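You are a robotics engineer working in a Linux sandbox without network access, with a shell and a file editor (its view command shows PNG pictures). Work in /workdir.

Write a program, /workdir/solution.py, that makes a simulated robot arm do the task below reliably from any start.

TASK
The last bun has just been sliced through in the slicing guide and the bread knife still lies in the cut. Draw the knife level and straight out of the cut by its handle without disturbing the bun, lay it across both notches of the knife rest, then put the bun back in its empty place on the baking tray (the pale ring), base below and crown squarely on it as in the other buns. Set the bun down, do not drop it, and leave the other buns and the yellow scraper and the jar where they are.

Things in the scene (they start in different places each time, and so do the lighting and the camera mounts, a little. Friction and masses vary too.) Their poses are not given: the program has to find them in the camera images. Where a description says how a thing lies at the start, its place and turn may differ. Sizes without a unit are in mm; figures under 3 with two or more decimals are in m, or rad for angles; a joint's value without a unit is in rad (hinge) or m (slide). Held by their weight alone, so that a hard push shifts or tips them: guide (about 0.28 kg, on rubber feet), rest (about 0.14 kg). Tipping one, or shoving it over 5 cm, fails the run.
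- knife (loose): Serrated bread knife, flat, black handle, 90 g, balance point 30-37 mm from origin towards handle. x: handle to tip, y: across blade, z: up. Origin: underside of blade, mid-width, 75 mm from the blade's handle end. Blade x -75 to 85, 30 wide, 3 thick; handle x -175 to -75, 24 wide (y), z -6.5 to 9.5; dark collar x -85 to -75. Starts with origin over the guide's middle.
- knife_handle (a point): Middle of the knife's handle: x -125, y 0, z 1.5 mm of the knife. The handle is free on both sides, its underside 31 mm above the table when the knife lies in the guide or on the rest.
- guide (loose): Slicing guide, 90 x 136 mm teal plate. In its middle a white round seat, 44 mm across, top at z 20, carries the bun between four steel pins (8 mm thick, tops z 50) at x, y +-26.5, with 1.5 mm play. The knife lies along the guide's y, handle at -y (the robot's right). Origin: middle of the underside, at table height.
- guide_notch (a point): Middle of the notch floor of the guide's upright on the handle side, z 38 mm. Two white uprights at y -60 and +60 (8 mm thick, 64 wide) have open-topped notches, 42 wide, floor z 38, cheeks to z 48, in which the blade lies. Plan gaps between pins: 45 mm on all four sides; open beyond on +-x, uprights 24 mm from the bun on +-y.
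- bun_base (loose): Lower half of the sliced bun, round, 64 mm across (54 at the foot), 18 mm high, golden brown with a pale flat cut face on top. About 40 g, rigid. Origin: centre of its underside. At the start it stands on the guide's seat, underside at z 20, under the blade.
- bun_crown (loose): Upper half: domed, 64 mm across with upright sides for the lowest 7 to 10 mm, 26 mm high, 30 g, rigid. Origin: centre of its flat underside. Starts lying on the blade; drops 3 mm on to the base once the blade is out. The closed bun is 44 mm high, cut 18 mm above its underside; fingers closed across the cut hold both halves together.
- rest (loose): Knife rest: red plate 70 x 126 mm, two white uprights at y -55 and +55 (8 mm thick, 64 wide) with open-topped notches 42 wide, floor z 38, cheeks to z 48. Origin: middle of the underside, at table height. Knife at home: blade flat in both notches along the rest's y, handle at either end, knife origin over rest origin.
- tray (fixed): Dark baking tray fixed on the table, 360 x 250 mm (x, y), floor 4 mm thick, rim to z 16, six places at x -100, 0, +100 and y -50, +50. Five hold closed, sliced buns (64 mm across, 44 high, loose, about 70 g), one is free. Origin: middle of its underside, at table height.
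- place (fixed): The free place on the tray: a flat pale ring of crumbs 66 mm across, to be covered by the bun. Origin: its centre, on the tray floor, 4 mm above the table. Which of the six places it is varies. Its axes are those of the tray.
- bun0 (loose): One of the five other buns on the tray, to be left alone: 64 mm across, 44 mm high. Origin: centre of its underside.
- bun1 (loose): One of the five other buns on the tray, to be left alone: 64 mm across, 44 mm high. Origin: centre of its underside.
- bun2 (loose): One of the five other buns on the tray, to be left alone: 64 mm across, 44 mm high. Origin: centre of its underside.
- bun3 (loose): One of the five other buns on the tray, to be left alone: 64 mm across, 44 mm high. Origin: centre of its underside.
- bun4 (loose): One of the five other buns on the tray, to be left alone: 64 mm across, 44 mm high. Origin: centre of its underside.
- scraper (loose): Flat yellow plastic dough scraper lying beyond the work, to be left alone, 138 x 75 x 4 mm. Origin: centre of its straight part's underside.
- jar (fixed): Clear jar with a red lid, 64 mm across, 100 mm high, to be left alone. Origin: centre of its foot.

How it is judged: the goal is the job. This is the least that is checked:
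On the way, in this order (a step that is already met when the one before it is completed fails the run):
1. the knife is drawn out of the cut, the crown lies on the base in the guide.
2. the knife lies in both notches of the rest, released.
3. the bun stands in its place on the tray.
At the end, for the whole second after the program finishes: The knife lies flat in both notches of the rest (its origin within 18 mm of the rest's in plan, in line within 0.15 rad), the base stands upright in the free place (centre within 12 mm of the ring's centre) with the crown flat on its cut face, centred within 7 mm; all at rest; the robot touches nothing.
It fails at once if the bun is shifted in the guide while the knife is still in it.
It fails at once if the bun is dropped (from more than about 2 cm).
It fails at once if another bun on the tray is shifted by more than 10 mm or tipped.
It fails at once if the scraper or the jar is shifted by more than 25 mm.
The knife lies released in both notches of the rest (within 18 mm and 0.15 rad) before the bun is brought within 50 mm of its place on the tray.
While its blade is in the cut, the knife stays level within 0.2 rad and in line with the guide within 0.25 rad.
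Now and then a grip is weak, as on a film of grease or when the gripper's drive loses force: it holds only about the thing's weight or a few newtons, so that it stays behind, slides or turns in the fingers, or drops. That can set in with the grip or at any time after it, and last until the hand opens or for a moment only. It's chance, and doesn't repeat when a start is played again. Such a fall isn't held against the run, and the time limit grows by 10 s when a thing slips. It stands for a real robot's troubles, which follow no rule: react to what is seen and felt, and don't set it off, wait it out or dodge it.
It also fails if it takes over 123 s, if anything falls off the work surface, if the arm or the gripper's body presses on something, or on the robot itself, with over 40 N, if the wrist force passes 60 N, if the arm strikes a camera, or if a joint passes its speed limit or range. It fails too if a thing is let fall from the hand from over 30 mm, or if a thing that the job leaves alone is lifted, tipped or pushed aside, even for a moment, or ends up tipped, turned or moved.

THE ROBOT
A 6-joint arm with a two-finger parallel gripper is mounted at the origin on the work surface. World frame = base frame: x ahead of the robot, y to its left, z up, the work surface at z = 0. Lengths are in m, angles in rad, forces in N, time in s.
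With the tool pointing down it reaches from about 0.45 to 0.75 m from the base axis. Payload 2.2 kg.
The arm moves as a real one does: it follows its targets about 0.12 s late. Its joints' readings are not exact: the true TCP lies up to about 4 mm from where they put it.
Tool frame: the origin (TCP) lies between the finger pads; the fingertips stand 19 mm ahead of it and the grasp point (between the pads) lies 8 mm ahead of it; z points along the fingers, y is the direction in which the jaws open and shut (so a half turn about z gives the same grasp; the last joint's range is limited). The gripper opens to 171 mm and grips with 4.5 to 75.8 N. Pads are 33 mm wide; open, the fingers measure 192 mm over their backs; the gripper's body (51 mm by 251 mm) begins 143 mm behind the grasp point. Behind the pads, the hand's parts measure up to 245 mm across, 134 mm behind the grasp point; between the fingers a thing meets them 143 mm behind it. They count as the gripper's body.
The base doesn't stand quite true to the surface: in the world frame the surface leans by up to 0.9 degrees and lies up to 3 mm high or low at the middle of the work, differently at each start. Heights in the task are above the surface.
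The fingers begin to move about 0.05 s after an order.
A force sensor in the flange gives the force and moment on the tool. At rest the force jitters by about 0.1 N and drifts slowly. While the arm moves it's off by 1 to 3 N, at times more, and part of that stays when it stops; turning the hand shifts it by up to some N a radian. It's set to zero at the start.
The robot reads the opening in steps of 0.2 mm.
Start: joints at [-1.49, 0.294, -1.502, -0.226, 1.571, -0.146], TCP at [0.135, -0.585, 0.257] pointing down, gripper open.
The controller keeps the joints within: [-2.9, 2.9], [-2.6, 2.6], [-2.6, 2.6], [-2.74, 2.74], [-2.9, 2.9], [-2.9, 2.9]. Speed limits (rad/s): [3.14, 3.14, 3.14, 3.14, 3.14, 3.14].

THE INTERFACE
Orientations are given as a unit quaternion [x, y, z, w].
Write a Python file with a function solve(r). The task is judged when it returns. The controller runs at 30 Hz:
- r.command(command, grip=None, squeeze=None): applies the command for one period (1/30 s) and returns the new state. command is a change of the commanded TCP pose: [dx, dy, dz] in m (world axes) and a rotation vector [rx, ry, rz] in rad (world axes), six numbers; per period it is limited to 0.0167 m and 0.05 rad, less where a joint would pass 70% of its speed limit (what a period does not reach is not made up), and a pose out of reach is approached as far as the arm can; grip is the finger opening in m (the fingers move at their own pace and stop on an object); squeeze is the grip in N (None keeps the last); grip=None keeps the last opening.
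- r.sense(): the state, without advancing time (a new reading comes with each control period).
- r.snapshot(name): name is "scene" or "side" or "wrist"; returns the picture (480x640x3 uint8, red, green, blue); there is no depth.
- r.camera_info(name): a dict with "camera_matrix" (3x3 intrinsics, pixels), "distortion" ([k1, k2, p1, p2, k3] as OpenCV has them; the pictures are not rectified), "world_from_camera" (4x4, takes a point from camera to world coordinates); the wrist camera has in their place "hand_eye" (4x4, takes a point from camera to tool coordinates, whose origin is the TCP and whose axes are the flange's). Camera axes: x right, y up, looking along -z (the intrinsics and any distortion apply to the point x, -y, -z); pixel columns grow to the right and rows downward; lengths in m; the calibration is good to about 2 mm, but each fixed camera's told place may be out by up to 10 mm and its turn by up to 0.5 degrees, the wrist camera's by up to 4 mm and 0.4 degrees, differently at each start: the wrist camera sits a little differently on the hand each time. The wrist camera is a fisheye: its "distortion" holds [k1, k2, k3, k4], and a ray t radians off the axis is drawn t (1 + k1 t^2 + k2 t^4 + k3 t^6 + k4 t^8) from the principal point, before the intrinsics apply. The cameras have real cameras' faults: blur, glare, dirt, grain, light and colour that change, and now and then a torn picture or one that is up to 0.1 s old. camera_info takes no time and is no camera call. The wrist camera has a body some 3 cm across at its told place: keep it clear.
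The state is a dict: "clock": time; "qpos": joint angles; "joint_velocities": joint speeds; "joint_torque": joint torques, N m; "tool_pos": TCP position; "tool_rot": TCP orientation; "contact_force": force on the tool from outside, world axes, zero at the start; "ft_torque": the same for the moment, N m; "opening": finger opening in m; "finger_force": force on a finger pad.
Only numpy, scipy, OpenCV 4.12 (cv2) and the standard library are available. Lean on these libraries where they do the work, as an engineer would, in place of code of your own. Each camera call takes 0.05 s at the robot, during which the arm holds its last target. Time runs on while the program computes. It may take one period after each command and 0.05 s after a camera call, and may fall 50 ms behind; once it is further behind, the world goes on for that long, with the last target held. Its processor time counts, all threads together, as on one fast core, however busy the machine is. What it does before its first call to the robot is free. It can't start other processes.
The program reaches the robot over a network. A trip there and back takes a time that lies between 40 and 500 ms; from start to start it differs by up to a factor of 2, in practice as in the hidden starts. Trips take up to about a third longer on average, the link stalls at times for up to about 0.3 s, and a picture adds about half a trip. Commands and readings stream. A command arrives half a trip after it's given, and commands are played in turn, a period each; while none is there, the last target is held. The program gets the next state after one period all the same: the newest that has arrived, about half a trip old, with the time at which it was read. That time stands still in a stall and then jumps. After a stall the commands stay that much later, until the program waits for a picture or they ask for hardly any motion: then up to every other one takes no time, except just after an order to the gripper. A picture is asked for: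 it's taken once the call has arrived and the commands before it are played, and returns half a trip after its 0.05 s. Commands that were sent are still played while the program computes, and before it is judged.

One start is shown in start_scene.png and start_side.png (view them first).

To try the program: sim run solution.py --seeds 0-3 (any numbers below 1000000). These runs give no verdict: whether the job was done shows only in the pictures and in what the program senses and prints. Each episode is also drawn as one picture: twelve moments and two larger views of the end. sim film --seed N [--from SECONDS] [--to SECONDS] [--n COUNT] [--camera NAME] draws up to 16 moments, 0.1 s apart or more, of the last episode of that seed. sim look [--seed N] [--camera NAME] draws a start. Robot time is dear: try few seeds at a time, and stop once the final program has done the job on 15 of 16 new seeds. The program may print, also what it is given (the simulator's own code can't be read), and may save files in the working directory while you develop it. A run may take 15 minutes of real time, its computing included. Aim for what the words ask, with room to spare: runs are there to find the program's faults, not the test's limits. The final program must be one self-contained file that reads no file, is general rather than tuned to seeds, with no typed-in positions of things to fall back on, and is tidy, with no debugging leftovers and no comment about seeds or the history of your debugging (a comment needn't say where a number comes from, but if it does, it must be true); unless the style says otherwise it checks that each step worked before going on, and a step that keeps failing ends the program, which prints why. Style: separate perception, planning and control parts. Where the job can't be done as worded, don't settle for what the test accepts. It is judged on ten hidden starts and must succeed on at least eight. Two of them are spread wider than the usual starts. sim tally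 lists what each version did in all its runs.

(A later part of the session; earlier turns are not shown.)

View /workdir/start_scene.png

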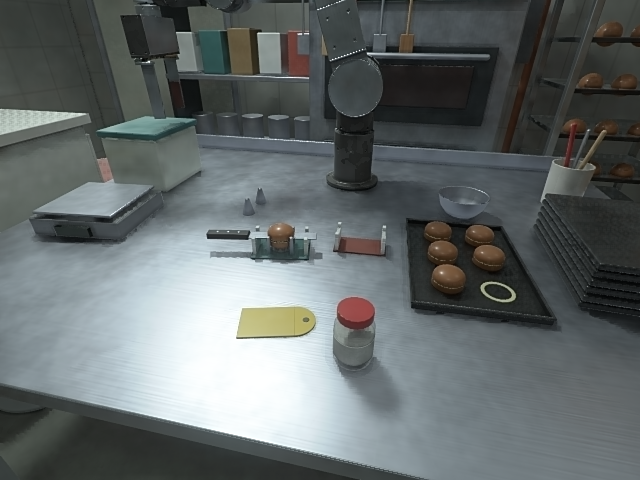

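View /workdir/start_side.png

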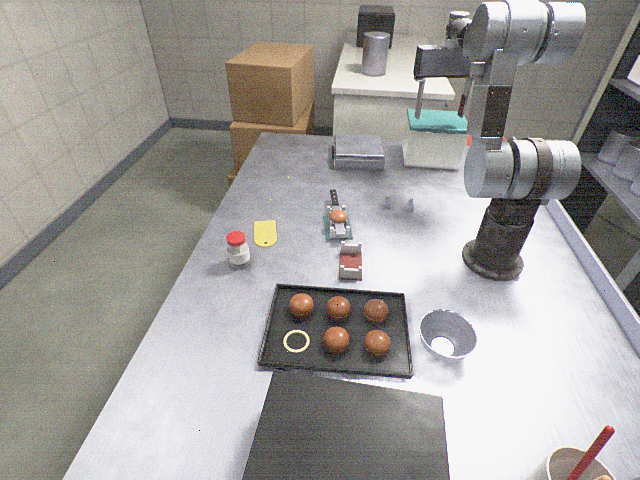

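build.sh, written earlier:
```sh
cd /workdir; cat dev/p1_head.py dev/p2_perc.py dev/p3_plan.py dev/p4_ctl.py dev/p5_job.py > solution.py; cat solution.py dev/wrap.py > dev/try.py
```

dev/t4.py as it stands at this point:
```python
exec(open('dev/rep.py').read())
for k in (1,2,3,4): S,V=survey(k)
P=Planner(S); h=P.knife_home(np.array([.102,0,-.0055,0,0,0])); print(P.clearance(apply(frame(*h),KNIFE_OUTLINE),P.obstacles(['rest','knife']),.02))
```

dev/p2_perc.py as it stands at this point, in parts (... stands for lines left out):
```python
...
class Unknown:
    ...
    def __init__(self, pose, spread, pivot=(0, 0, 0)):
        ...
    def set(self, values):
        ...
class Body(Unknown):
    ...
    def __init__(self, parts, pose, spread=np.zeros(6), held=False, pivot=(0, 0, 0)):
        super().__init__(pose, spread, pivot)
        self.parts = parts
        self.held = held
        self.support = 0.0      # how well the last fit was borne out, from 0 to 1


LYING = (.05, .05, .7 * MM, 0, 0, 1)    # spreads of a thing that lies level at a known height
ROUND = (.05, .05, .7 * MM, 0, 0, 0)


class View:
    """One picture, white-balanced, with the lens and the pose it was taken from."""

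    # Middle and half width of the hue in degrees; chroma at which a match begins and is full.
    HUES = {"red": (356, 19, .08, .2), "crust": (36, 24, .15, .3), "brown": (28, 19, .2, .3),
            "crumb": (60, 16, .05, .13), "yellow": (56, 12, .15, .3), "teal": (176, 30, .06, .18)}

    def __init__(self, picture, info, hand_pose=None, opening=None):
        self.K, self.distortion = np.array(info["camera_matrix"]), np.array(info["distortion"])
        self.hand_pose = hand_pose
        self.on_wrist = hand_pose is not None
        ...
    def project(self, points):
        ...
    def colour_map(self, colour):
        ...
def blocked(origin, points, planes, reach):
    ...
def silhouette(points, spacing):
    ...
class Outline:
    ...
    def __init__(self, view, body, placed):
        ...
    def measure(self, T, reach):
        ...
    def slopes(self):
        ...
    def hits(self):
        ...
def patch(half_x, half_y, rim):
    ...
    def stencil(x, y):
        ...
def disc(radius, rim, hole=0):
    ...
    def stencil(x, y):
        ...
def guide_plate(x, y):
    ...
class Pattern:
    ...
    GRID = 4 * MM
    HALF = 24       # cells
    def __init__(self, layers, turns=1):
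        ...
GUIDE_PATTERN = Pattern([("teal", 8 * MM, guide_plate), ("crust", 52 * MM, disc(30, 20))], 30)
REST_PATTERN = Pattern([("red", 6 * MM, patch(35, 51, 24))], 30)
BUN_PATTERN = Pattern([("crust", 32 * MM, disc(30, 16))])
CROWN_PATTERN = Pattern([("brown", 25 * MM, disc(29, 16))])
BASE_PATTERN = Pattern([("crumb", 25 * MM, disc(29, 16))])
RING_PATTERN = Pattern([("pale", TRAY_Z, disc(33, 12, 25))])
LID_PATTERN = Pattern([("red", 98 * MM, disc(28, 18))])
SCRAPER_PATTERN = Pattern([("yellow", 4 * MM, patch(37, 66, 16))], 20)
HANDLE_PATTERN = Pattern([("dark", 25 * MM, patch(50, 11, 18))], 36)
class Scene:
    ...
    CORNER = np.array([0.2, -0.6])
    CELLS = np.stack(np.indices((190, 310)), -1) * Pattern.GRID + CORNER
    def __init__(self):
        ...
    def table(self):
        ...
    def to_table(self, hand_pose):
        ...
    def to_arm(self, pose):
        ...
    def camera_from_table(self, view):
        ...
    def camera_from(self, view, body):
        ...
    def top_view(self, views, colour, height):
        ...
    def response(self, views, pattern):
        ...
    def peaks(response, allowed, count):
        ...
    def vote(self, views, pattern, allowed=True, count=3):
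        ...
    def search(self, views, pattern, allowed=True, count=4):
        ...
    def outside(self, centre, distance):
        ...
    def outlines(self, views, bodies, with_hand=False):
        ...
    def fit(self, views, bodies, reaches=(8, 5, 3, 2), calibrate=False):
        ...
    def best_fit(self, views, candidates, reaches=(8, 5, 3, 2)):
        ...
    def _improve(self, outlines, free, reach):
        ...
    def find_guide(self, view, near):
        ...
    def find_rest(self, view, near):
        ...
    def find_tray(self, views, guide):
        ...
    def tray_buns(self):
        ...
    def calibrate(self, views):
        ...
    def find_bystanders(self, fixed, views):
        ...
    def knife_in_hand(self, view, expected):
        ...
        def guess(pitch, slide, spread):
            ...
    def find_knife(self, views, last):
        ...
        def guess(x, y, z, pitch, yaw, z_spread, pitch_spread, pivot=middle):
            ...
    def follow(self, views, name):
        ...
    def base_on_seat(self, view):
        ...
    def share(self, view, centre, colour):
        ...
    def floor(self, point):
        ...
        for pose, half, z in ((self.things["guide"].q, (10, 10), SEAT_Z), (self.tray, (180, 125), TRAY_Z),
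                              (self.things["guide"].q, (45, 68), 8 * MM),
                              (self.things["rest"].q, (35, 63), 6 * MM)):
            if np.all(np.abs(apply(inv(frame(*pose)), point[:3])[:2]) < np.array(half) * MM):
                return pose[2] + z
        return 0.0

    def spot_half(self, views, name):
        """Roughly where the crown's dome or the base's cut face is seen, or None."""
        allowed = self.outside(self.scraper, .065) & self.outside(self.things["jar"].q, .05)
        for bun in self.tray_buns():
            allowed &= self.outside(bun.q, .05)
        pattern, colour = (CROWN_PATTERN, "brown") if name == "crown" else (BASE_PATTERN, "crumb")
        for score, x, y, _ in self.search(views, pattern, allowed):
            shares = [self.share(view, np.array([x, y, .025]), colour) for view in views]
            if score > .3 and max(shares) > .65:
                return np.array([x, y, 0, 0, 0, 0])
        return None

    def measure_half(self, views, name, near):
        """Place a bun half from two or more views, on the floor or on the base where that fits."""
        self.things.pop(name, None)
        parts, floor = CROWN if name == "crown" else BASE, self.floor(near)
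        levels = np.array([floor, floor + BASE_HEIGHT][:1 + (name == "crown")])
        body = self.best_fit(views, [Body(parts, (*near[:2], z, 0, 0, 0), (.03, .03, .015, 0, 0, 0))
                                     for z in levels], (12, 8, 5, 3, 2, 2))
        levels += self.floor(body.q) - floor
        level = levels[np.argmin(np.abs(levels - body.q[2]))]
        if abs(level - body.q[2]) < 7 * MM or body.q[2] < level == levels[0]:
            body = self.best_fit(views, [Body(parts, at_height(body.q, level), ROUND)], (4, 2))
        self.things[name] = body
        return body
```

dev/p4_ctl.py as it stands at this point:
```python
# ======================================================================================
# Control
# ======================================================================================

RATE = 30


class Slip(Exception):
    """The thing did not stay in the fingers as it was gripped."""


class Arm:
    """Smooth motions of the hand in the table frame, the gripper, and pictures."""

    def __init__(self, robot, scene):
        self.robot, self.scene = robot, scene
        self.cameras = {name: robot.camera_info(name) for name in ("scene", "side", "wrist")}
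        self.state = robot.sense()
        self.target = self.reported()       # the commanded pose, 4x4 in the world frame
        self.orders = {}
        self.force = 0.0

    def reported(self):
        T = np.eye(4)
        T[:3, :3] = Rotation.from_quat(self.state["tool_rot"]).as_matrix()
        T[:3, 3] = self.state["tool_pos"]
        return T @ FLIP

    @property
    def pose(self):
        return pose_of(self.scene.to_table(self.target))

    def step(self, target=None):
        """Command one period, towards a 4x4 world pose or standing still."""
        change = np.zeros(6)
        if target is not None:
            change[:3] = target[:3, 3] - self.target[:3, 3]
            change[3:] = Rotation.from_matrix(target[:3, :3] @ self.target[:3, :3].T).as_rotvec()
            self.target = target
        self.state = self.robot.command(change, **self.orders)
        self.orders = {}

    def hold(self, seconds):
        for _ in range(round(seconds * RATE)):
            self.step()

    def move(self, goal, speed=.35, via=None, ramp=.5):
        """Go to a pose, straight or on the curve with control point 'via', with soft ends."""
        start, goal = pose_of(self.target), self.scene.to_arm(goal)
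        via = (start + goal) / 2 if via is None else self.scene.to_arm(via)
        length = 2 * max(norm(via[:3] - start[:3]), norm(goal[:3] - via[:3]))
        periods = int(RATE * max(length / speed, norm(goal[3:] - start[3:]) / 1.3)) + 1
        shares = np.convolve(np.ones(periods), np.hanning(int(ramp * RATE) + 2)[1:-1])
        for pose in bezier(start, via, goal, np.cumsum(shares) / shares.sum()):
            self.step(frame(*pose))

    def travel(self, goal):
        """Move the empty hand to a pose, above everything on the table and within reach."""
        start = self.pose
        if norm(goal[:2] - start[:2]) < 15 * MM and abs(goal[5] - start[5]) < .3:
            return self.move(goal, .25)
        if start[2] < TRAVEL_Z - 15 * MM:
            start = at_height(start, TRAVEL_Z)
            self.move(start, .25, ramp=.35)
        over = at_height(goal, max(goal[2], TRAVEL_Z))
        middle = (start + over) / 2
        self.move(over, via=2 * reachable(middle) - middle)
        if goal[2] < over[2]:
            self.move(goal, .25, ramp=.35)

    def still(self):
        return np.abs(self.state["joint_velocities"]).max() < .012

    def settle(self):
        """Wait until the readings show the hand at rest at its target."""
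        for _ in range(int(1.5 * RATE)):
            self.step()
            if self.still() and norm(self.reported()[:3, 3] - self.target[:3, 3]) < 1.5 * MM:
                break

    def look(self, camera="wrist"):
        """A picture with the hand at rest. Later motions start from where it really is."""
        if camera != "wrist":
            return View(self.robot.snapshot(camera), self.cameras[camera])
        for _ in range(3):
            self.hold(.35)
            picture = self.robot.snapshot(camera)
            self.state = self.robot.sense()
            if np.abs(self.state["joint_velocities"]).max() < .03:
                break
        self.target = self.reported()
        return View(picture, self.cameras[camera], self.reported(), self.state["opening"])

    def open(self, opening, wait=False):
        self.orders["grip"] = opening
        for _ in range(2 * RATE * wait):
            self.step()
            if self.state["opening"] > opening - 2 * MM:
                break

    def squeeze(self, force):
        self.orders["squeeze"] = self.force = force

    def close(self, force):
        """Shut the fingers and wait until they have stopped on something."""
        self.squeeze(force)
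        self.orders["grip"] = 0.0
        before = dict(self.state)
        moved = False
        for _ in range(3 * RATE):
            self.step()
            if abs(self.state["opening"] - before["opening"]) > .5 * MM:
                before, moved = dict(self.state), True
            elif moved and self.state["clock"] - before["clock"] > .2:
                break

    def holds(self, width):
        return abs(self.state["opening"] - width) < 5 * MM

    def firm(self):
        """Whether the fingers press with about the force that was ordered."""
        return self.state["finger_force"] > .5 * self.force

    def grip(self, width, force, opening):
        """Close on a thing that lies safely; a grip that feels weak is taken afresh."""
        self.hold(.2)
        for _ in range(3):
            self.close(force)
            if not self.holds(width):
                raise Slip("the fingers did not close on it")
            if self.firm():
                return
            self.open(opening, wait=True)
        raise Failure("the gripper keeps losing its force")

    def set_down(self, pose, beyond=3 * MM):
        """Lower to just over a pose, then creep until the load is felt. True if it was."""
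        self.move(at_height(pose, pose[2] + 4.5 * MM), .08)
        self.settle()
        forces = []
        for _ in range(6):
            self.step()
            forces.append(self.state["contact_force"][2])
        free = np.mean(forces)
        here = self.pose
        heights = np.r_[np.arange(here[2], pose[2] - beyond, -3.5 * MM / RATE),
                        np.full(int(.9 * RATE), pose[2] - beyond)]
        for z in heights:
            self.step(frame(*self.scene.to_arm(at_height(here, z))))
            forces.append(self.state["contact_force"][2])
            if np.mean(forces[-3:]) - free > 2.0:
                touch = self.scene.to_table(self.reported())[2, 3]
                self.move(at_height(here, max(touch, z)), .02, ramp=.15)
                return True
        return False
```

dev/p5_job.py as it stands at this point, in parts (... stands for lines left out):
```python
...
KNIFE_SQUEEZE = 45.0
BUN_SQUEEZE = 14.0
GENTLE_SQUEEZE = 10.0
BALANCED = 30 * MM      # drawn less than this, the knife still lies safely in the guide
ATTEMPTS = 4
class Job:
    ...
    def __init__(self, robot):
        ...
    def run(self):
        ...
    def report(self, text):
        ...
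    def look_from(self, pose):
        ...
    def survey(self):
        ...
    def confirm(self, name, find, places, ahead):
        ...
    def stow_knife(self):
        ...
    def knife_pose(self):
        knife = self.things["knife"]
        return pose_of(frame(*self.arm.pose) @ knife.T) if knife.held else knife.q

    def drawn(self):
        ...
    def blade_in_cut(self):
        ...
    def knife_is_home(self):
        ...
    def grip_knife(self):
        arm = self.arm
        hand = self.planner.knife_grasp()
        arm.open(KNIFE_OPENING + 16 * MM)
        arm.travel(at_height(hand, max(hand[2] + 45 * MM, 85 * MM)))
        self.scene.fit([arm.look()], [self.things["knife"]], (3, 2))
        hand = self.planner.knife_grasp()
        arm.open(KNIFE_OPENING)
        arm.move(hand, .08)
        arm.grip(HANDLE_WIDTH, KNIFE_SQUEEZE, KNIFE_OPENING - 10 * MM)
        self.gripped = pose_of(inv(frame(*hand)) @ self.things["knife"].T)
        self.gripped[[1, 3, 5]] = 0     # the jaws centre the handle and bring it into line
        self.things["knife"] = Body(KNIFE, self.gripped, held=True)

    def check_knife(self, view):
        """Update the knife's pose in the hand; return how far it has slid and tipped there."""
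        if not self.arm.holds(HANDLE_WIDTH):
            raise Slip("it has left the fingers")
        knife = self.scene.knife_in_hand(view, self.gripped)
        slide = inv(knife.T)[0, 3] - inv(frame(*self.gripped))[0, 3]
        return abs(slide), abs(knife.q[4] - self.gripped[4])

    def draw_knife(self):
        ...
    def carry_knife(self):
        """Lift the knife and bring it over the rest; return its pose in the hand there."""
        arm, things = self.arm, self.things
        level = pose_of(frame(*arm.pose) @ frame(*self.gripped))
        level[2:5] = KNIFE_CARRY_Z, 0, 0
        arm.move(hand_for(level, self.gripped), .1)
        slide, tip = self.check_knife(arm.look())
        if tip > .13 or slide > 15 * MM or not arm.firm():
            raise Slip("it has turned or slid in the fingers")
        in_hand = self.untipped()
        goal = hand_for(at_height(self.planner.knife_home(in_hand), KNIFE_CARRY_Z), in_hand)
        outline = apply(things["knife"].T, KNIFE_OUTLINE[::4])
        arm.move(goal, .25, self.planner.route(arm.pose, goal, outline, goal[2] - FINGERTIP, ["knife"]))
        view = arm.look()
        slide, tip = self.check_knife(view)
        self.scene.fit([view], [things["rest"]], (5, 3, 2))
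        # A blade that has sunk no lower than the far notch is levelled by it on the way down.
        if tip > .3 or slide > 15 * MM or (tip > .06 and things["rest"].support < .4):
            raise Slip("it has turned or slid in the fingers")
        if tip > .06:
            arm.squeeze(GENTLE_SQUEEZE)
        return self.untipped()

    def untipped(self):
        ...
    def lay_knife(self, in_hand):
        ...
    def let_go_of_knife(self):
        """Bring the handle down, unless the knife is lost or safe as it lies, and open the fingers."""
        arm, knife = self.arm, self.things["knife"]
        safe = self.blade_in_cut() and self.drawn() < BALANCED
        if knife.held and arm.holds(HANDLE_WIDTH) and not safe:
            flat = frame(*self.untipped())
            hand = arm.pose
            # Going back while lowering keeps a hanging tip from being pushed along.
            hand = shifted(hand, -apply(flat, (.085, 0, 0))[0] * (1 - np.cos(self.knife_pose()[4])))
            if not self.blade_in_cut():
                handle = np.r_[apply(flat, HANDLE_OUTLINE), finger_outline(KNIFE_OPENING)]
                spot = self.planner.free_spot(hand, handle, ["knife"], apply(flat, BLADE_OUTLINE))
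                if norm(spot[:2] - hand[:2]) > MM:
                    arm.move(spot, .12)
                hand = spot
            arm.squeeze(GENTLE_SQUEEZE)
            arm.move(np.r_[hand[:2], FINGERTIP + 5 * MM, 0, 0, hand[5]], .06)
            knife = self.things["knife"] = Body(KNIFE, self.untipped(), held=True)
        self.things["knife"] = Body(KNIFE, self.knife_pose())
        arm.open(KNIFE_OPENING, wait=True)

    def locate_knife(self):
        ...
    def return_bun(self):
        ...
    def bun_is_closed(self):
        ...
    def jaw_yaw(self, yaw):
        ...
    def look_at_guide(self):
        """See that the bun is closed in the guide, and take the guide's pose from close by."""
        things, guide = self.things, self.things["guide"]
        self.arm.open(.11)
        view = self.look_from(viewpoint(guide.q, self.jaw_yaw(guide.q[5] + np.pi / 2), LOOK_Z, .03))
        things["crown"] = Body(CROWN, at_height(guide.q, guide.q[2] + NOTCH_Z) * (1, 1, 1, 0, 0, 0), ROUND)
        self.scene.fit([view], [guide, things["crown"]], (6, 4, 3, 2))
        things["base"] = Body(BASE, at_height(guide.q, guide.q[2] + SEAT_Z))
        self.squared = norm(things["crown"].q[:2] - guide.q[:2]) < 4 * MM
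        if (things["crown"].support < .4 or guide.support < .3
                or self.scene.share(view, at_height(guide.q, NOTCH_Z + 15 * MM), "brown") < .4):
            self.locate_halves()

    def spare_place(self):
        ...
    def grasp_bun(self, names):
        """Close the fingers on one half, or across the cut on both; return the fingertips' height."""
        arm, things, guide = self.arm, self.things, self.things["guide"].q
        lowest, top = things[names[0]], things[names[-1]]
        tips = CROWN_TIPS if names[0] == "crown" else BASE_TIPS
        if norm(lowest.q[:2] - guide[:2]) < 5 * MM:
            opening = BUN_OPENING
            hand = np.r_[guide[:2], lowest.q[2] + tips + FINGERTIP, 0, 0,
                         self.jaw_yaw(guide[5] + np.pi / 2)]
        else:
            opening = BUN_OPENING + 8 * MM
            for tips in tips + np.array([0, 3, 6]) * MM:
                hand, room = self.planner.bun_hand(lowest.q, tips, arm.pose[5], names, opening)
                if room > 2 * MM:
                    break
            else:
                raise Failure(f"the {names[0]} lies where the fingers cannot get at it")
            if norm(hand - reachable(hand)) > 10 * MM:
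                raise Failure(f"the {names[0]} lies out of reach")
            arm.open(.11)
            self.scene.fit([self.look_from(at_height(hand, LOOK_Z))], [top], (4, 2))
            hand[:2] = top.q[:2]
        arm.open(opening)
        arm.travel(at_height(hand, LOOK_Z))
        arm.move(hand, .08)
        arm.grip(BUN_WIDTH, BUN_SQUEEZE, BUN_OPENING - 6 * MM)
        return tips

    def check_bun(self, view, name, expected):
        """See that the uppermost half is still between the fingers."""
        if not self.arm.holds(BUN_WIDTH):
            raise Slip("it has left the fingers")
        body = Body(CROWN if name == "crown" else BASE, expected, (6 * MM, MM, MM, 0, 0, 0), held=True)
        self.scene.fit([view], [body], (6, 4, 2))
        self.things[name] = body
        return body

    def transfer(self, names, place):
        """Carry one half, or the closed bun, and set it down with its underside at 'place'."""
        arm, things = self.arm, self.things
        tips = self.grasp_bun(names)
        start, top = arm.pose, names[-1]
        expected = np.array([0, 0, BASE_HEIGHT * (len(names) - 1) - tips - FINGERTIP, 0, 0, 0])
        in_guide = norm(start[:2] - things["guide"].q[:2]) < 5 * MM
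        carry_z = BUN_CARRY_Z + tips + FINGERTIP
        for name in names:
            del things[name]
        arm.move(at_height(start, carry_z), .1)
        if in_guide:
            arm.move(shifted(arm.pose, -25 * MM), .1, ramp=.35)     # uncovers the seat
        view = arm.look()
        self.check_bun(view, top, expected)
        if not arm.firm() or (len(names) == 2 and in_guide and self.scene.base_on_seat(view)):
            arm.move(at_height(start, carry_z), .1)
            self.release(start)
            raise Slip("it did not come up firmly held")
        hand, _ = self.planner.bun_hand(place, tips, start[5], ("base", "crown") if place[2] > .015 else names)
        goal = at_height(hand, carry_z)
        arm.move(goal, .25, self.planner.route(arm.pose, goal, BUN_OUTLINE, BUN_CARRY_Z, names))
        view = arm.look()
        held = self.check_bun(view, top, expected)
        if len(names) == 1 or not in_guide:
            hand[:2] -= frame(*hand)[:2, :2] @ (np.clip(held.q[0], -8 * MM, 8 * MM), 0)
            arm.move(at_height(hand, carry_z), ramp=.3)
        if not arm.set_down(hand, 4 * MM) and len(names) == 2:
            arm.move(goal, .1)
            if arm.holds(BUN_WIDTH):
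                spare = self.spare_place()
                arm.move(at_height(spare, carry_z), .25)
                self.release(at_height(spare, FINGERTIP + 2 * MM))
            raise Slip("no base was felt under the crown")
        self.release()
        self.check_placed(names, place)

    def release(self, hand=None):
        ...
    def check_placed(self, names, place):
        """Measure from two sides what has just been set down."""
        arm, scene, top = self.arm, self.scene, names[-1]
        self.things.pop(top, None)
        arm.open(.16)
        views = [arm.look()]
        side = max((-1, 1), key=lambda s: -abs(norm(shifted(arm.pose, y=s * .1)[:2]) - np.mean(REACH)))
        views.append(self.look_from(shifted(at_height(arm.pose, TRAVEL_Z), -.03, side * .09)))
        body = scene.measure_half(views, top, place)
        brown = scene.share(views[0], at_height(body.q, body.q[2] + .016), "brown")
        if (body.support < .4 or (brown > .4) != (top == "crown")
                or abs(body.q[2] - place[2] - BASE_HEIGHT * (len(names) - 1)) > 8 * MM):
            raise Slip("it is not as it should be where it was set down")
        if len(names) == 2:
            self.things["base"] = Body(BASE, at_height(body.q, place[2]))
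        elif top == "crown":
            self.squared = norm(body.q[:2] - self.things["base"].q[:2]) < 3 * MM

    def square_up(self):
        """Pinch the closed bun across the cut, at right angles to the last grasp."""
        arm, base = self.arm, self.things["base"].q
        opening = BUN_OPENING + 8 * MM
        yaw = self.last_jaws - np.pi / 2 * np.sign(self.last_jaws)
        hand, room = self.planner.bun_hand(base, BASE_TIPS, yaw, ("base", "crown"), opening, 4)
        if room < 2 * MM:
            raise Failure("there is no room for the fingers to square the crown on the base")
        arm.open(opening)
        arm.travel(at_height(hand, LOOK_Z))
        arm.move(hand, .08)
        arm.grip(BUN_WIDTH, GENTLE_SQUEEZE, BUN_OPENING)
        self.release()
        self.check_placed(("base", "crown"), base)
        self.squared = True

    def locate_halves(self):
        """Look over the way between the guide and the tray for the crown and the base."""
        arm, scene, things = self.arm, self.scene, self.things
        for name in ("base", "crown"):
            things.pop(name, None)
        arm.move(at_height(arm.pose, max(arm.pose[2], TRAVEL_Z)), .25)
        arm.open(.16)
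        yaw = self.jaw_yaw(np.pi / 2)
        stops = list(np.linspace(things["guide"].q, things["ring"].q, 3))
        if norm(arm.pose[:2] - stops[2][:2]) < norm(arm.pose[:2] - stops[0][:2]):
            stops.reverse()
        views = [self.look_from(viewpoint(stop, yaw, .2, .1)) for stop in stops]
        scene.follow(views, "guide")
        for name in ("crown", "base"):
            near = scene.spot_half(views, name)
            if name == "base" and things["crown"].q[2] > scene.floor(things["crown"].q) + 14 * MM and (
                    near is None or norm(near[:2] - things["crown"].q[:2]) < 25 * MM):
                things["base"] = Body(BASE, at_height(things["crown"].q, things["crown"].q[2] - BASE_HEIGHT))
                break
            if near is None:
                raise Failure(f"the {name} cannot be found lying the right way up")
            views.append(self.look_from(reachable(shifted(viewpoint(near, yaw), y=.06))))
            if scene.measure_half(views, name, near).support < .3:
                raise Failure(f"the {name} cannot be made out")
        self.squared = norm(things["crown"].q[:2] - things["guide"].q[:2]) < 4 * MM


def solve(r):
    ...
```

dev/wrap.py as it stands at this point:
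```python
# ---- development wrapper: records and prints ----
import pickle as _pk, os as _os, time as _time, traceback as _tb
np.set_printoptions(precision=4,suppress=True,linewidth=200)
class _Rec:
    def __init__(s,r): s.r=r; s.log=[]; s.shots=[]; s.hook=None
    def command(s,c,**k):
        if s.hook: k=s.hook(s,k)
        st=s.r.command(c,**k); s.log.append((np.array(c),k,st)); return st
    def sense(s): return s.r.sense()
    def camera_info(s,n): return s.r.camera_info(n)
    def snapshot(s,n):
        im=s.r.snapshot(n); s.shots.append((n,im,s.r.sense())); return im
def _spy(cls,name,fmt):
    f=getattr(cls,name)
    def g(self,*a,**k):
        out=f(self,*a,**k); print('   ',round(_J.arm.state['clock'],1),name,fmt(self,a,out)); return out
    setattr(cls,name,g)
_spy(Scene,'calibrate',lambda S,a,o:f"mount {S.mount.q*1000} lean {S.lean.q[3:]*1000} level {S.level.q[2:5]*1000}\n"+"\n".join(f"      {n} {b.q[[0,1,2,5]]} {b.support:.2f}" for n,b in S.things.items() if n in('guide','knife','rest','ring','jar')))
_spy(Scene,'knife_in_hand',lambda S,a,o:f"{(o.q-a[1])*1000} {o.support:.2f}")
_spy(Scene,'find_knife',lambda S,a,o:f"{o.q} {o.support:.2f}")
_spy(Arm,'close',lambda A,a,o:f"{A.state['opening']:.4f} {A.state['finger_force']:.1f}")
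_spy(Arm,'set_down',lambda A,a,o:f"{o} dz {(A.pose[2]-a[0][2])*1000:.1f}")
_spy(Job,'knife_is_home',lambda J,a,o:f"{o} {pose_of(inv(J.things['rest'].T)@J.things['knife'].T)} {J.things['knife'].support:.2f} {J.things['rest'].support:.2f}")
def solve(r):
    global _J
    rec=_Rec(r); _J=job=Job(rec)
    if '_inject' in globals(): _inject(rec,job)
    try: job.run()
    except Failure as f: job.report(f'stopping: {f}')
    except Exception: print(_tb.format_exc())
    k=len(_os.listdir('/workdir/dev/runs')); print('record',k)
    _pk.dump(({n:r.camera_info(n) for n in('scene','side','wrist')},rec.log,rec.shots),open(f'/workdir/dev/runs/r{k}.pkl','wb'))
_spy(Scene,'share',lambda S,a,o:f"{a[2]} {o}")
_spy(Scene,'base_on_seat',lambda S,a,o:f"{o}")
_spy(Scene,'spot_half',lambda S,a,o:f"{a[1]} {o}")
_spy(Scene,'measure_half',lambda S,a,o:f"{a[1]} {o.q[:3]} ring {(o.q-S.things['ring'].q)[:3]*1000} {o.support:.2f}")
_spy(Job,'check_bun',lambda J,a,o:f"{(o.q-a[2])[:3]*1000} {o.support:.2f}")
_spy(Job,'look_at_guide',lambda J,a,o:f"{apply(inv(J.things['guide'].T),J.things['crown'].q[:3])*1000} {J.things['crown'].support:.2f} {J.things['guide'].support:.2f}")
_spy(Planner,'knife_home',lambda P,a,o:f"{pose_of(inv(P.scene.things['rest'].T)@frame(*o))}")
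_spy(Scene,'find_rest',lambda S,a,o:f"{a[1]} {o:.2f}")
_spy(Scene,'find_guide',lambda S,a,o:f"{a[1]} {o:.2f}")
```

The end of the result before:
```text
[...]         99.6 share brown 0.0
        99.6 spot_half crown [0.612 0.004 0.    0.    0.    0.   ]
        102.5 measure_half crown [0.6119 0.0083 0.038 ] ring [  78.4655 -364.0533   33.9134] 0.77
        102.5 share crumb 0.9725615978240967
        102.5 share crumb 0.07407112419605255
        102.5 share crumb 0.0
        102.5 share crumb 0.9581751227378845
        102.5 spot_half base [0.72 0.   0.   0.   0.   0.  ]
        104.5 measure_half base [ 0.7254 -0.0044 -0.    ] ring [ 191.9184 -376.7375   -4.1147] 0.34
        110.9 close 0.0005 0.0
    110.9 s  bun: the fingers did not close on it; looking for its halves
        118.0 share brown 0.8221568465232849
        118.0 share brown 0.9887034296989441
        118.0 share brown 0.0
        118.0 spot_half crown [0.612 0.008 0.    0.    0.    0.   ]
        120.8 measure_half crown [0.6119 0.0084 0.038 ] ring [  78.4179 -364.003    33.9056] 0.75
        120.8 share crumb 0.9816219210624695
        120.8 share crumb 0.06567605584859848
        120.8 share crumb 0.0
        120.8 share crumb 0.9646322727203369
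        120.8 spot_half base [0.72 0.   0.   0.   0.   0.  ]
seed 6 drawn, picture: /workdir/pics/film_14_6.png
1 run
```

```bash
cd /workdir; cat > dev/t4.py <<'E'
exec(open('dev/rep.py').read())
def st(S,v,c,rs=(0,25)):
    grid=(np.indices((23,23)).reshape(2,-1).T-11)*3*MM; r=norm(grid,axis=1); grid=grid[(r>=rs[0]*MM)&(r<rs[1]*MM)]
    px=v.project(apply(S.camera_from_table(v),np.c_[grid,np.zeros(len(grid))]+c[:3])).round().astype(int)
    px=px[np.all((px>2)&(px<(637,330)),1)]
    if len(px)<9: return ''
    v.colour_map('red'); h,ch,l=[a[px[:,1],px[:,0]] for a in v._hsv]; h=(h+180)%360-180
    return f"h{np.percentile(h,[10,50,90]).round()} c{np.percentile(ch,[10,50,90]).round(2)} v{np.exp(np.median(l))-12:.0f}"
ims=[]
for k in (1,4,5):
    S,V=survey(k); g=S.things['guide'].q
    for i in (2,5,6,len(V)-4): print(' crown',i,st(S,V[i],at_height(g,.055)))
    print(' ring',st(S,V[3],S.things['ring'].q,(27,31)),' bun',st(S,V[3],at_height(S.things['bun1'].q,.04)),'scr',st(S,V[2],S.scraper))
    ims.append(V[-4].image)
S,V=survey(3); print(st(S,V[2],at_height(S.things['guide'].q,.055)),st(S,V[5],at_height(S.things['guide'].q,.055)),st(S,V[3],S.things['ring'].q,(27,31)),st(S,V[2],S.scraper))
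S,V=survey(0); print('base',st(S,V[15],at_height(S.things['guide'].q,.038)),st(S,V[18],at_height(S.things['ring'].q,.022)))
cv2.imwrite('m.png',np.clip(ims[-1][...,::-1],0,255))
E
python3 dev/t4.py; sim film --seed 6 --from 38 --to 57 --n 4 --camera wrist
```

View /workdir/m.png

```text
1 votes [ 0.568 -0.032] [ 0.696 -0.06 ] 0.75 0.72 [0.764 0.08 ] [ 0.796  -0.132  -0.4712]
 crown 2 h[24. 25. 26.] c[0.36 0.43 0.46] v180
 crown 5 h[25. 25. 30.] c[0.32 0.44 0.46] v213
 crown 6 h[25. 25. 30.] c[0.34 0.44 0.47] v214
 crown 13 h[25. 26. 29.] c[0.32 0.44 0.48] v215
 ring h[59. 61. 65.] c[0.16 0.18 0.2 ] v174  bun h[24. 25. 25.] c[0.39 0.44 0.46] v148 scr h[51. 51. 52.] c[0.48 0.49 0.49] v214
4 votes [ 0.508 -0.124] [0.552 0.056] 0.77 0.68 [0.812 0.112] [ 0.764  -0.088  -0.3142]
 crown 2 h[25. 26. 29.] c[0.37 0.43 0.45] v213
 crown 5 h[25. 25. 26.] c[0.38 0.43 0.46] v183
 crown 6 h[26. 27. 32.] c[0.33 0.43 0.46] v217
 crown 13 h[ 25.  53. 156.] c[0.05 0.23 0.43] v166
 ring h[59. 67. 81.] c[0.04 0.06 0.1 ] v235  bun h[26. 30. 34.] c[0.34 0.42 0.45] v230 scr h[60. 61. 62.] c[0.41 0.42 0.42] v242
5 votes [0.444 0.08 ] [0.668 0.012] 0.57 0.65 [0.8  0.04] [ 0.768  -0.088  -0.4712]
 crown 2 h[37. 53. 72.] c[0.01 0.07 0.14] v251
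 crown 5 h[31. 43. 53.] c[0.08 0.22 0.31] v251
 crown 6 h[35. 49. 59.] c[0.06 0.17 0.29] v251
 crown 15 h[41. 48. 55.] c[0.1  0.24 0.31] v250
 ring h[-157. -153. -151.] c[0.01 0.01 0.01] v254  bun h[-155.   67.  118.] c[0.   0.01 0.06] v253 scr h[62. 62. 62.] c[0.17 0.17 0.18] v253
3 votes [0.608 0.012] [ 0.388 -0.192] 0.0 0.6 [0.808 0.092] [ 0.732  -0.044   0.1571]
h[22. 24. 27.] c[0.29 0.34 0.37] v222 h[21. 23. 25.] c[0.28 0.31 0.36] v96 h[56. 61. 67.] c[0.15 0.18 0.2 ] v203 h[52. 54. 54.] c[0.41 0.42 0.43] v231
0 votes [ 0.568 -0.032] [ 0.696 -0.06 ] 0.76 0.72 [0.764 0.08 ] [ 0.796  -0.132  -0.4712]
base h[67. 68. 69.] c[0.17 0.17 0.18] v241 h[60. 60. 60.] c[0.21 0.21 0.21] v187
picture: /workdir/pics/part_0_6.png
[ WARN:0@19.923] global loadsave.cpp:1063 imwrite_ Unsupported depth image for selected encoder is fallbacked to CV_8U.
```

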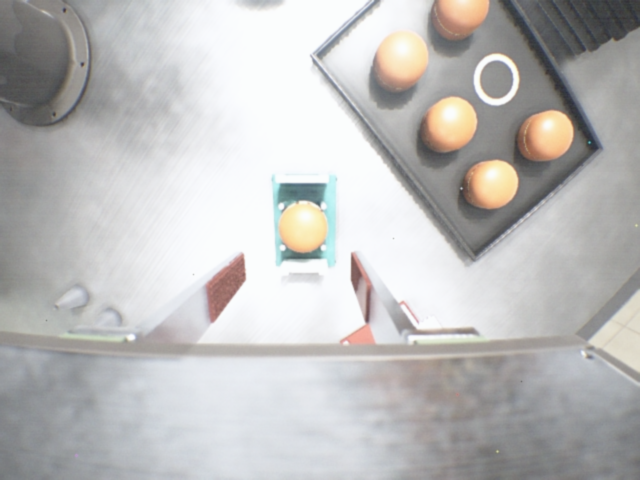

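View /workdir/pics/part_0_6.png

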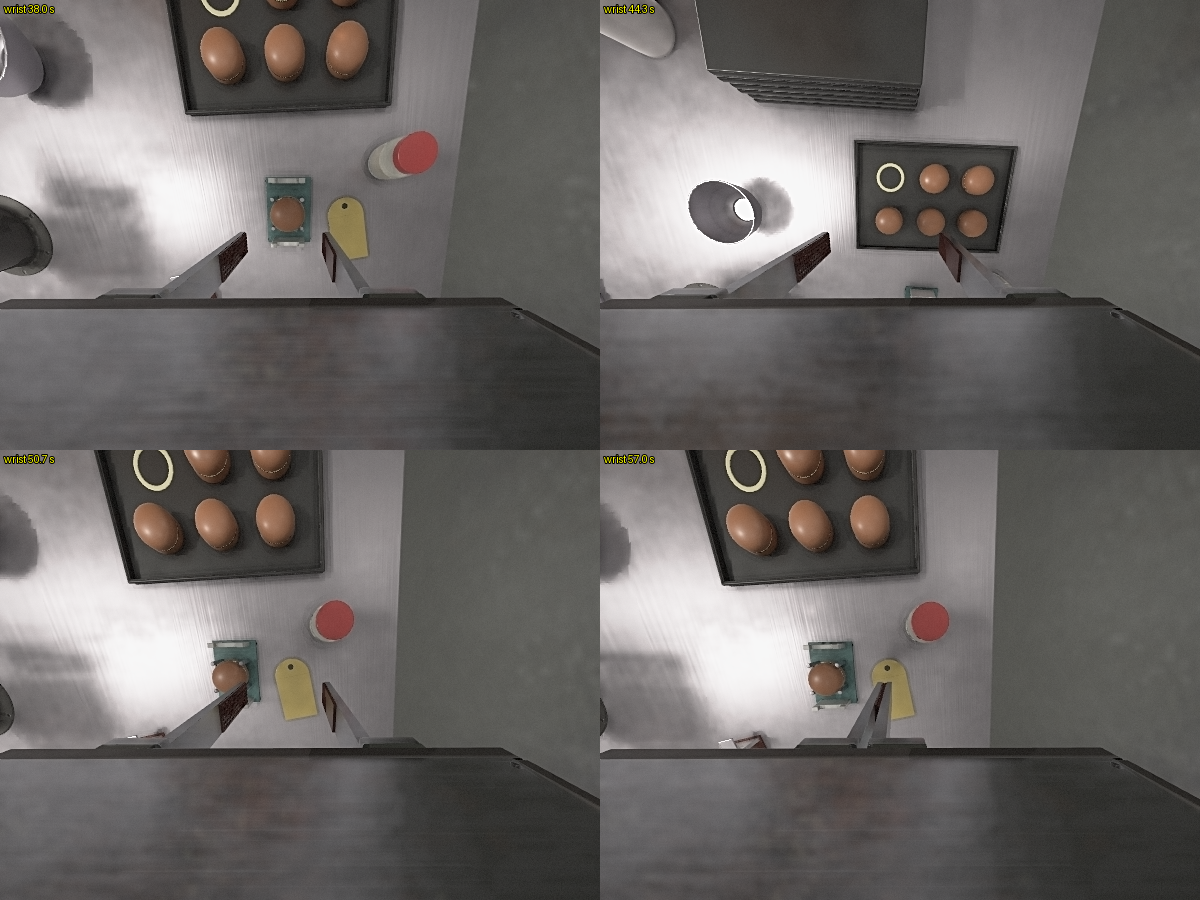

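```bash
cd /workdir; python3 - <<'E'
p='/workdir/dev/p2_perc.py'; s=open(p).read()
s=s.replace('"brown": (28, 19, .2, .3)','"brown": (31, 21, .06, .14)').replace('"crumb": (60, 16, .05, .13)','"crumb": (68, 15, .05, .12)')
a=s.index('    def spot_half'); b=s.index('    def measure_half')
s=s[:a]+'''    def dome_at(self, view, pose):
        """Whether a crown's brown dome, rather than a pale cut face, shows over a pose."""
        top = at_height(pose, pose[2] + 15 * MM)
        return self.share(view, top, "brown") > max(.3, self.share(view, top, "crumb"))

    def spot_half(self, views, name):
        """Roughly where the crown's dome or the base's cut face is seen, or None."""
        others = [body.q for body in (self.things["jar"], *self.tray_buns())]
        others += [shifted(self.scraper, y=y * MM) for y in (-45, -15, 15, 45)]
        allowed = np.all([self.outside(pose, .05) for pose in others], axis=0)
        pattern, colour = (CROWN_PATTERN, "brown") if name == "crown" else (BASE_PATTERN, "crumb")
        for score, x, y, _ in self.search(views, pattern, allowed):
            share = max(self.share(view, np.array([x, y, .025]), colour) for view in views)
            if score > .3 and share > .65 and min(norm(pose[:2] - (x, y)) for pose in others) > .05:
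                return np.array([x, y, 0, 0, 0, 0])
        return None

'''+s[b:]
open(p,'w').write(s)

p='/workdir/dev/p4_ctl.py'; s=open(p).read()
s=s.replace('''        self.force = 0.0
''','''        self.force = 0.0                    # the grip force last ordered
        self.width = 0.0                    # of the thing last gripped
        self.last_held = self.state         # the last reading at which it was in the fingers
''')
s=s.replace('''    def reported(self):
        T = np.eye(4)
        T[:3, :3] = Rotation.from_quat(self.state["tool_rot"]).as_matrix()
        T[:3, 3] = self.state["tool_pos"]
''','''    def reported(self, state=None):
        """The hand's 4x4 world pose according to a reading, the newest if none is given."""
        state = state or self.state
        T = np.eye(4)
        T[:3, :3] = Rotation.from_quat(state["tool_rot"]).as_matrix()
        T[:3, 3] = state["tool_pos"]
''')
s=s.replace('''        self.orders = {}

    def hold''','''        self.orders = {}
        if self.holds():
            self.last_held = self.state

    def hold''')
a=s.index('    def move('); b=s.index('    def travel')
s=s[:a]+'''    def move(self, goal, speed=.35, via=None, ramp=.5, until=None):
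        """Go to a pose, straight or on the curve with control point 'via', with soft ends.

        If 'until' comes true on the way, the hand brakes there and False is returned.
        """
        start, goal = pose_of(self.target), self.scene.to_arm(goal)
        via = (start + goal) / 2 if via is None else self.scene.to_arm(via)
        length = 2 * max(norm(via[:3] - start[:3]), norm(goal[:3] - via[:3]))
        periods = int(RATE * max(length / speed, norm(goal[3:] - start[3:]) / TURN_SPEED)) + 1
        steps = np.convolve(np.ones(periods), np.hanning(int(ramp * RATE) + 2)[1:-1])
        share, pace = 0.0, 1.0
        for step in steps / steps.sum():
            if pace < 1 or (until and until()):
                pace -= 1 / 8
            if pace <= 0:
                break
            share += step * pace
            self.step(frame(*bezier(start, via, goal, share)))
        return pace == 1

'''+s[b:]
s=s.replace("RATE = 30\n","RATE = 30           # control periods per second\nTURN_SPEED = 1.3\n")
a=s.index('    def close('); b=s.index('    def set_down')
s=s[:a]+'''    def close(self, force):
        """Shut the fingers and wait until they have stopped, on something or on each other."""
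        self.squeeze(force)
        self.orders["grip"] = 0.0
        before = self.state
        for _ in range(3 * RATE):
            self.step()
            stopped = self.state["finger_force"] > 0 or self.state["opening"] < 2 * MM
            if not stopped or abs(self.state["opening"] - before["opening"]) > .5 * MM:
                before = self.state
            elif self.state["clock"] - before["clock"] > .25:
                break

    def holds(self):
        return abs(self.state["opening"] - self.width) < 5 * MM

    def firm(self):
        """Whether the fingers are on the thing and press with about the force ordered."""
        return self.holds() and self.state["finger_force"] > .5 * self.force

    def grip(self, width, force):
        """Close on a thing that lies safely; a grip that feels weak is taken afresh."""
        self.width = width
        self.hold(.2)
        for _ in range(3):
            self.close(force)
            if not self.holds():
                raise Slip("the fingers did not close on it")
            if self.firm():
                return
            self.open(width + 12 * MM, wait=True)
        raise Failure("the gripper keeps losing its force")

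'''+s[b:]
s=s.replace('''    def still(self):
        return np.abs(self.state["joint_velocities"]).max() < .012
''','''    def still(self, within=.012):
        return np.abs(self.state["joint_velocities"]).max() < within
''').replace('''if np.abs(self.state["joint_velocities"]).max() < .03:''','''if self.still(.03):''')
open(p,'w').write(s)

p='/workdir/dev/p5_job.py'; s=open(p).read()
s=s.replace("arm.grip(HANDLE_WIDTH, KNIFE_SQUEEZE, KNIFE_OPENING - 10 * MM)","arm.grip(HANDLE_WIDTH, KNIFE_SQUEEZE)").replace("BUN_SQUEEZE, BUN_OPENING - 6 * MM)","BUN_SQUEEZE)").replace("GENTLE_SQUEEZE, BUN_OPENING)","GENTLE_SQUEEZE)")
s=s.replace("holds(HANDLE_WIDTH)","holds()").replace("holds(BUN_WIDTH)","holds()")
s=s.replace('''        arm.move(goal, .25, self.planner.route(arm.pose, goal, outline, goal[2] - FINGERTIP, ["knife"]))
        view = arm.look()
        slide, tip = self.check_knife(view)
''','''        via = self.planner.route(arm.pose, goal, outline, goal[2] - FINGERTIP, ["knife"])
        arrived = arm.move(goal, .25, via, until=lambda: not arm.firm())
        view = arm.look()
        slide, tip = self.check_knife(view)
        if not arrived:
            raise Slip("the grip gave way")
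''')
s=s.replace('''        return pose_of(frame(*self.arm.pose) @ knife.T) if knife.held else knife.q
''','''        if not knife.held:
            return knife.q
        return pose_of(self.scene.to_table(self.arm.reported(self.arm.last_held)) @ knife.T)
''')
s=s.replace('''        if (things["crown"].support < .4 or guide.support < .3
                or self.scene.share(view, at_height(guide.q, NOTCH_Z + 15 * MM), "brown") < .4):
''','''        if min(things["crown"].support, guide.support) < .3 or not self.scene.dome_at(view, things["crown"].q):
''')
s=s.replace('''        brown = scene.share(views[0], at_height(body.q, body.q[2] + .016), "brown")
        if (body.support < .4 or (brown > .4) != (top == "crown")
''','''        dome = any(scene.dome_at(view, body.q) for view in views)
        if (body.support < .3 or dome != (top == "crown")
''')
a=s.index('        for name in ("crown", "base"):\n            near'); b=s.index('\n\ndef solve')
s=s[:a]+'''        crown = self.locate_half(views, "crown")
        if abs(crown[2] - scene.floor(crown) - BASE_HEIGHT) < 5 * MM:
            things["base"] = Body(BASE, at_height(crown, scene.floor(crown)))
        else:
            self.locate_half(views, "base")
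        self.squared = norm(crown[:2] - things["guide"].q[:2]) < 4 * MM

    def locate_half(self, views, name):
        near = self.scene.spot_half(views, name)
        if near is None:
            raise Failure(f"the {name} cannot be found lying the right way up")
        close = self.look_from(reachable(shifted(viewpoint(near, self.arm.pose[5]), y=.06)))
        body = self.scene.measure_half([*views, close], name, near)
        if body.support < .3:
            raise Failure(f"the {name} cannot be made out")
        return body.q
'''+s[b:]
s=s.replace("            knife = self.things[\"knife\"] = Body(KNIFE, self.untipped(), held=True)","            self.things[\"knife\"] = Body(KNIFE, self.untipped(), held=True)")
open(p,'w').write(s)
p='/workdir/dev/wrap.py'; s=open(p).read()
s=s.replace('''_spy(Scene,'share',lambda S,a,o:f"{a[2]} {o}")\n''','''_spy(Scene,'dome_at',lambda S,a,o:f"{o} {S.share(a[0],a[1]+(0,0,.015,0,0,0),'brown'):.2f}")\n''')
s=s.replace('''_spy(Planner,'knife_home',lambda P,a,o:f"{pose_of(inv(P.scene.things['rest'].T)@frame(*o))}")\n''','')
s=s.replace('''    except Exception: print''','''    except BaseException: print''')
s=s.replace('''    k=len(_os.listdir('/workdir/dev/runs')); print''','''    k=int(_time.time()*10)%1000000; print''')
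s=s.replace('''level {S.level.q[2:5]*1000}\\n"+"\\n".join(f"      {n} {b.q[[0,1,2,5]]} {b.support:.2f}"''','''level {S.level.q[2:5]*1000}\\n     "+"".join(f" {n} {b.q[[0,1,5]].round(3)} {b.support:.2f}"''')
open(p,'w').write(s)
E
sh dev/build.sh; sim run dev/try.py --seeds 0; sim run dev/try.py --seeds 6-8
```

```text
seed 0: ran (68.16 s, 2.37 s of it while the program computed)
  peaks (forces smoothed over 0.04 s; joint_speed as a share of its limit): {'wrist_N': 11.73, 'joint_speed': 0.44}
  printed:
        10.3 find_rest [0.668 0.012] 0.55
        12.6 find_guide [0.444 0.08 ] 0.65
        12.6 calibrate mount [-1.4579 -1.8791  0.323   3.0862  7.4471 -0.3638] lean [-0.6041  0.8324  0.7205] level [ 1.1367  4.7099 -0.1698]
          ring [0.52  0.394 0.   ] 0.68 rest [ 0.672  0.011 -0.224] 0.64 knife [0.45  0.073 2.285] 0.63 guide [0.45  0.074 0.714] 0.57
     12.6 s  found the guide, the knife, the rest and the free place
        17.9 close 0.0238 44.9
        20.0 knife_in_hand [-0.5874  0.2189 -1.7141  0.     20.0086 -0.0324] 0.78
        23.8 knife_in_hand [ -0.5075  -0.1559   2.8154   0.     -20.2631  -2.7909] 0.55
     23.8 s  the knife is out of the cut
        25.9 knife_in_hand [ -0.3825   0.077    2.3292   0.     -14.9323  -1.6218] 0.60
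        28.5 knife_in_hand [-0.6504  0.4302  0.0302  0.      0.0505  2.6984] 0.62
        33.2 set_down True dz -1.4
        35.9 knife_is_home True [0.0009 0.0009 0.0381 0.     0.     1.5696] 0.69 0.65
        35.9 knife_is_home True [0.0009 0.0009 0.0381 0.     0.     1.5696] 0.69 0.65
     35.9 s  the knife lies on the rest
        38.5 dome_at False 0.36
        45.1 spot_half crown [0.456 0.064 0.    0.    0.    0.   ]
        47.8 measure_half crown [0.4514 0.0719 0.0379] ring [ -68.5403 -322.1319   33.826 ] 0.71
        47.8 look_at_guide [-1.1685 -0.8208 37.9371] 0.71 0.57
        52.0 close 0.0638 14.0
        54.5 check_bun [-2.0924  0.4095 -0.1224] 0.78
        54.5 base_on_seat False
        57.5 check_bun [-4.25    0.1948  0.0901] 0.42
        61.7 set_down True dz 0.2
        66.5 measure_half crown [0.5237 0.3933 0.0221] ring [ 3.8192 -0.6538 18.0106] 0.55
        66.5 dome_at False 0.00
        66.5 dome_at True 0.49
     66.5 s  the bun stands in its place
    record 213759
seed 0 drawn, picture: /workdir/pics/film_15_0.png
1 run
seed 6: ran (57.88 s, 1.93 s of it while the program computed)
  peaks (forces smoothed over 0.04 s; joint_speed as a share of its limit): {'wrist_N': 13.06, 'joint_speed': 0.33}
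  printed:
        10.9 find_rest [ 0.388 -0.192] 0.53
        13.3 find_guide [0.608 0.012] 0.69
        13.3 calibrate mount [-0.6178 -0.5569  1.9388  2.9928  4.2632  0.9198] lean [ 2.2783 -1.6239  1.2241] level [1.8858 1.2618 5.6435]
          ring [0.533 0.372 0.   ] 0.91 rest [ 0.387 -0.185  0.149] 0.65 knife [0.612 0.009 1.494] 0.80 guide [ 0.612  0.01  -0.077] 0.65
     13.3 s  found the guide, the knife, the rest and the free place
        17.8 close 0.0238 45.0
        19.8 knife_in_hand [-0.1809  0.0066 -0.0178  0.      0.0436  0.0434] 0.63
        23.7 knife_in_hand [ 0.1241 -0.1363  0.1676  0.     -0.5904 -0.2304] 0.65
     23.7 s  the knife is out of the cut
        25.9 knife_in_hand [ 0.119  -0.1655  0.1206  0.     -0.3774 -0.6922] 0.57
        28.7 knife_in_hand [-0.2507  0.0976 -0.0102  0.     -0.0238  1.2633] 0.69
        32.8 set_down True dz 0.6
        35.5 knife_is_home True [ 0.0001 -0.0007  0.0376  0.      0.      1.5708] 0.86 0.60
        35.5 knife_is_home True [ 0.0001 -0.0007  0.0376  0.      0.      1.5708] 0.86 0.60
     35.5 s  the knife lies on the rest
        38.3 dome_at True 0.91
        38.3 look_at_guide [ 0.2496 -1.5414 38.0707] 0.58 0.59
        41.9 close 0.0638 14.0
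        44.5 check_bun [ 0.3833 -0.3947 -0.0333] 0.46
        44.5 base_on_seat False
        47.7 check_bun [-1.4082  0.0516 -0.007 ] 0.46
        51.6 set_down True dz 0.9
        56.2 measure_half crown [0.5353 0.3715 0.0221] ring [ 1.8525 -0.7429 17.9576] 0.62
        56.2 dome_at True 1.00
     56.2 s  the bun stands in its place
    record 215061
seed 7: ran (59.76 s, 1.79 s of it while the program computed)
  peaks (forces smoothed over 0.04 s; joint_speed as a share of its limit): {'wrist_N': 15.13, 'joint_speed': 0.39}
  printed:
        9.9 find_rest [ 0.688 -0.012] 0.70
        12.3 find_guide [ 0.488 -0.148] 0.70
        12.3 calibrate mount [ 1.9449  0.0124 -0.0067  3.9725  1.7025  0.6881] lean [ 2.1479 -0.7021  0.722 ] level [ 0.561   9.8981 -4.1547]
          ring [0.534 0.328 0.   ] 0.93 rest [ 0.693 -0.008 -0.105] 0.61 knife [ 0.488 -0.154  1.302] 0.76 guide [ 0.489 -0.154 -0.264] 0.71
     12.3 s  found the guide, the knife, the rest and the free place
        17.2 close 0.0239 26.6
        19.3 knife_in_hand [-0.4812  0.0941 -0.0554  0.      0.1834  1.7354] 0.63
        23.1 knife_in_hand [-0.1092  0.0728  0.0089  0.     -0.0309  1.0149] 0.66
     23.1 s  the knife is out of the cut
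        25.1 knife_in_hand [-0.4271 -0.1447 -5.6216  0.     53.103  -0.0793] 0.61
        29.8 knife_in_hand [-0.3439 -0.1712 -5.0686  0.     50.9342 -0.5132] 0.69
        34.8 set_down True dz 0.2
        37.3 knife_is_home True [0.0005 0.0006 0.0377 0.     0.     1.5708] 0.82 0.73
        37.3 knife_is_home True [0.0005 0.0006 0.0377 0.     0.     1.5708] 0.82 0.73
     37.3 s  the knife lies on the rest
        39.8 dome_at True 1.00
        39.8 look_at_guide [-0.1994 -1.9497 37.7078] 0.77 0.72
        43.6 close 0.0638 14.0
        46.1 check_bun [-0.1198 -0.5263  0.0183] 0.49
        46.1 base_on_seat False
        49.8 check_bun [-1.9703 -0.1295 -0.0144] 0.40
        53.7 set_down True dz 0.8
        58.2 measure_half crown [0.5357 0.3271 0.0222] ring [ 1.8428 -1.4356 18.0188] 0.65
        58.2 dome_at True 1.00
     58.2 s  the bun stands in its place
    record 215157
seed 8: ran (53.73 s, 1.9 s of it while the program computed)
  peaks (forces smoothed over 0.04 s; joint_speed as a share of its limit): {'wrist_N': 11.05, 'joint_speed': 0.4}
  printed:
        9.2 find_rest [ 0.464 -0.136] 0.79
        11.0 find_guide [ 0.584 -0.148] 0.70
        11.0 calibrate mount [ 1.8941 -0.6608  0.1758  2.3753  1.7682 -5.711 ] lean [ 3.3168 -0.1853  1.2329] level [ 0.3879 -0.8686 -0.5652]
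          ring [0.43  0.296 0.   ] 0.93 rest [ 0.462 -0.123 -0.109] 0.74 knife [ 0.586 -0.15   1.354] 0.82 guide [ 0.586 -0.15  -0.218] 0.67
     11.0 s  found the guide, the knife, the rest and the free place
        15.8 close 0.0238 45.0
        17.6 knife_in_hand [-0.4747  0.1578 -0.0724  0.      0.2338  0.1656] 0.64
        21.2 knife_in_hand [-0.1889  0.2655  0.0086  0.     -0.0209  0.2251] 0.65
     21.2 s  the knife is out of the cut
        23.1 knife_in_hand [-0.3345 -0.0413 -0.046   0.      0.1834  0.1732] 0.68
        27.0 knife_in_hand [-0.2494  0.0169  0.0047  0.     -0.0088 -0.0084] 0.59
        30.9 set_down True dz 0.2
        33.1 knife_is_home True [0.0006 0.0001 0.0378 0.     0.     1.5688] 0.78 0.63
        33.1 knife_is_home True [0.0006 0.0001 0.0378 0.     0.     1.5688] 0.78 0.63
     33.1 s  the knife lies on the rest
        35.2 dome_at True 1.00
        35.2 look_at_guide [ 0.1123 -1.894  38.2277] 0.75 0.63
        38.6 close 0.0638 14.0
        41.0 check_bun [ 0.861  -0.5142 -0.043 ] 0.51
        41.0 base_on_seat False
        44.3 check_bun [-2.4003 -0.0257 -0.0515] 0.61
        47.9 set_down True dz 0.9
        52.1 measure_half crown [0.4311 0.295  0.0221] ring [ 0.8106 -1.1124 18.0636] 0.73
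        52.1 dome_at True 0.96
     52.1 s  the bun stands in its place
    record 215064
seed 6 drawn, picture: /workdir/pics/film_18_6.png
seed 7 drawn, picture: /workdir/pics/film_18_7.png
seed 8 drawn, picture: /workdir/pics/film_18_8.png
3 run
```

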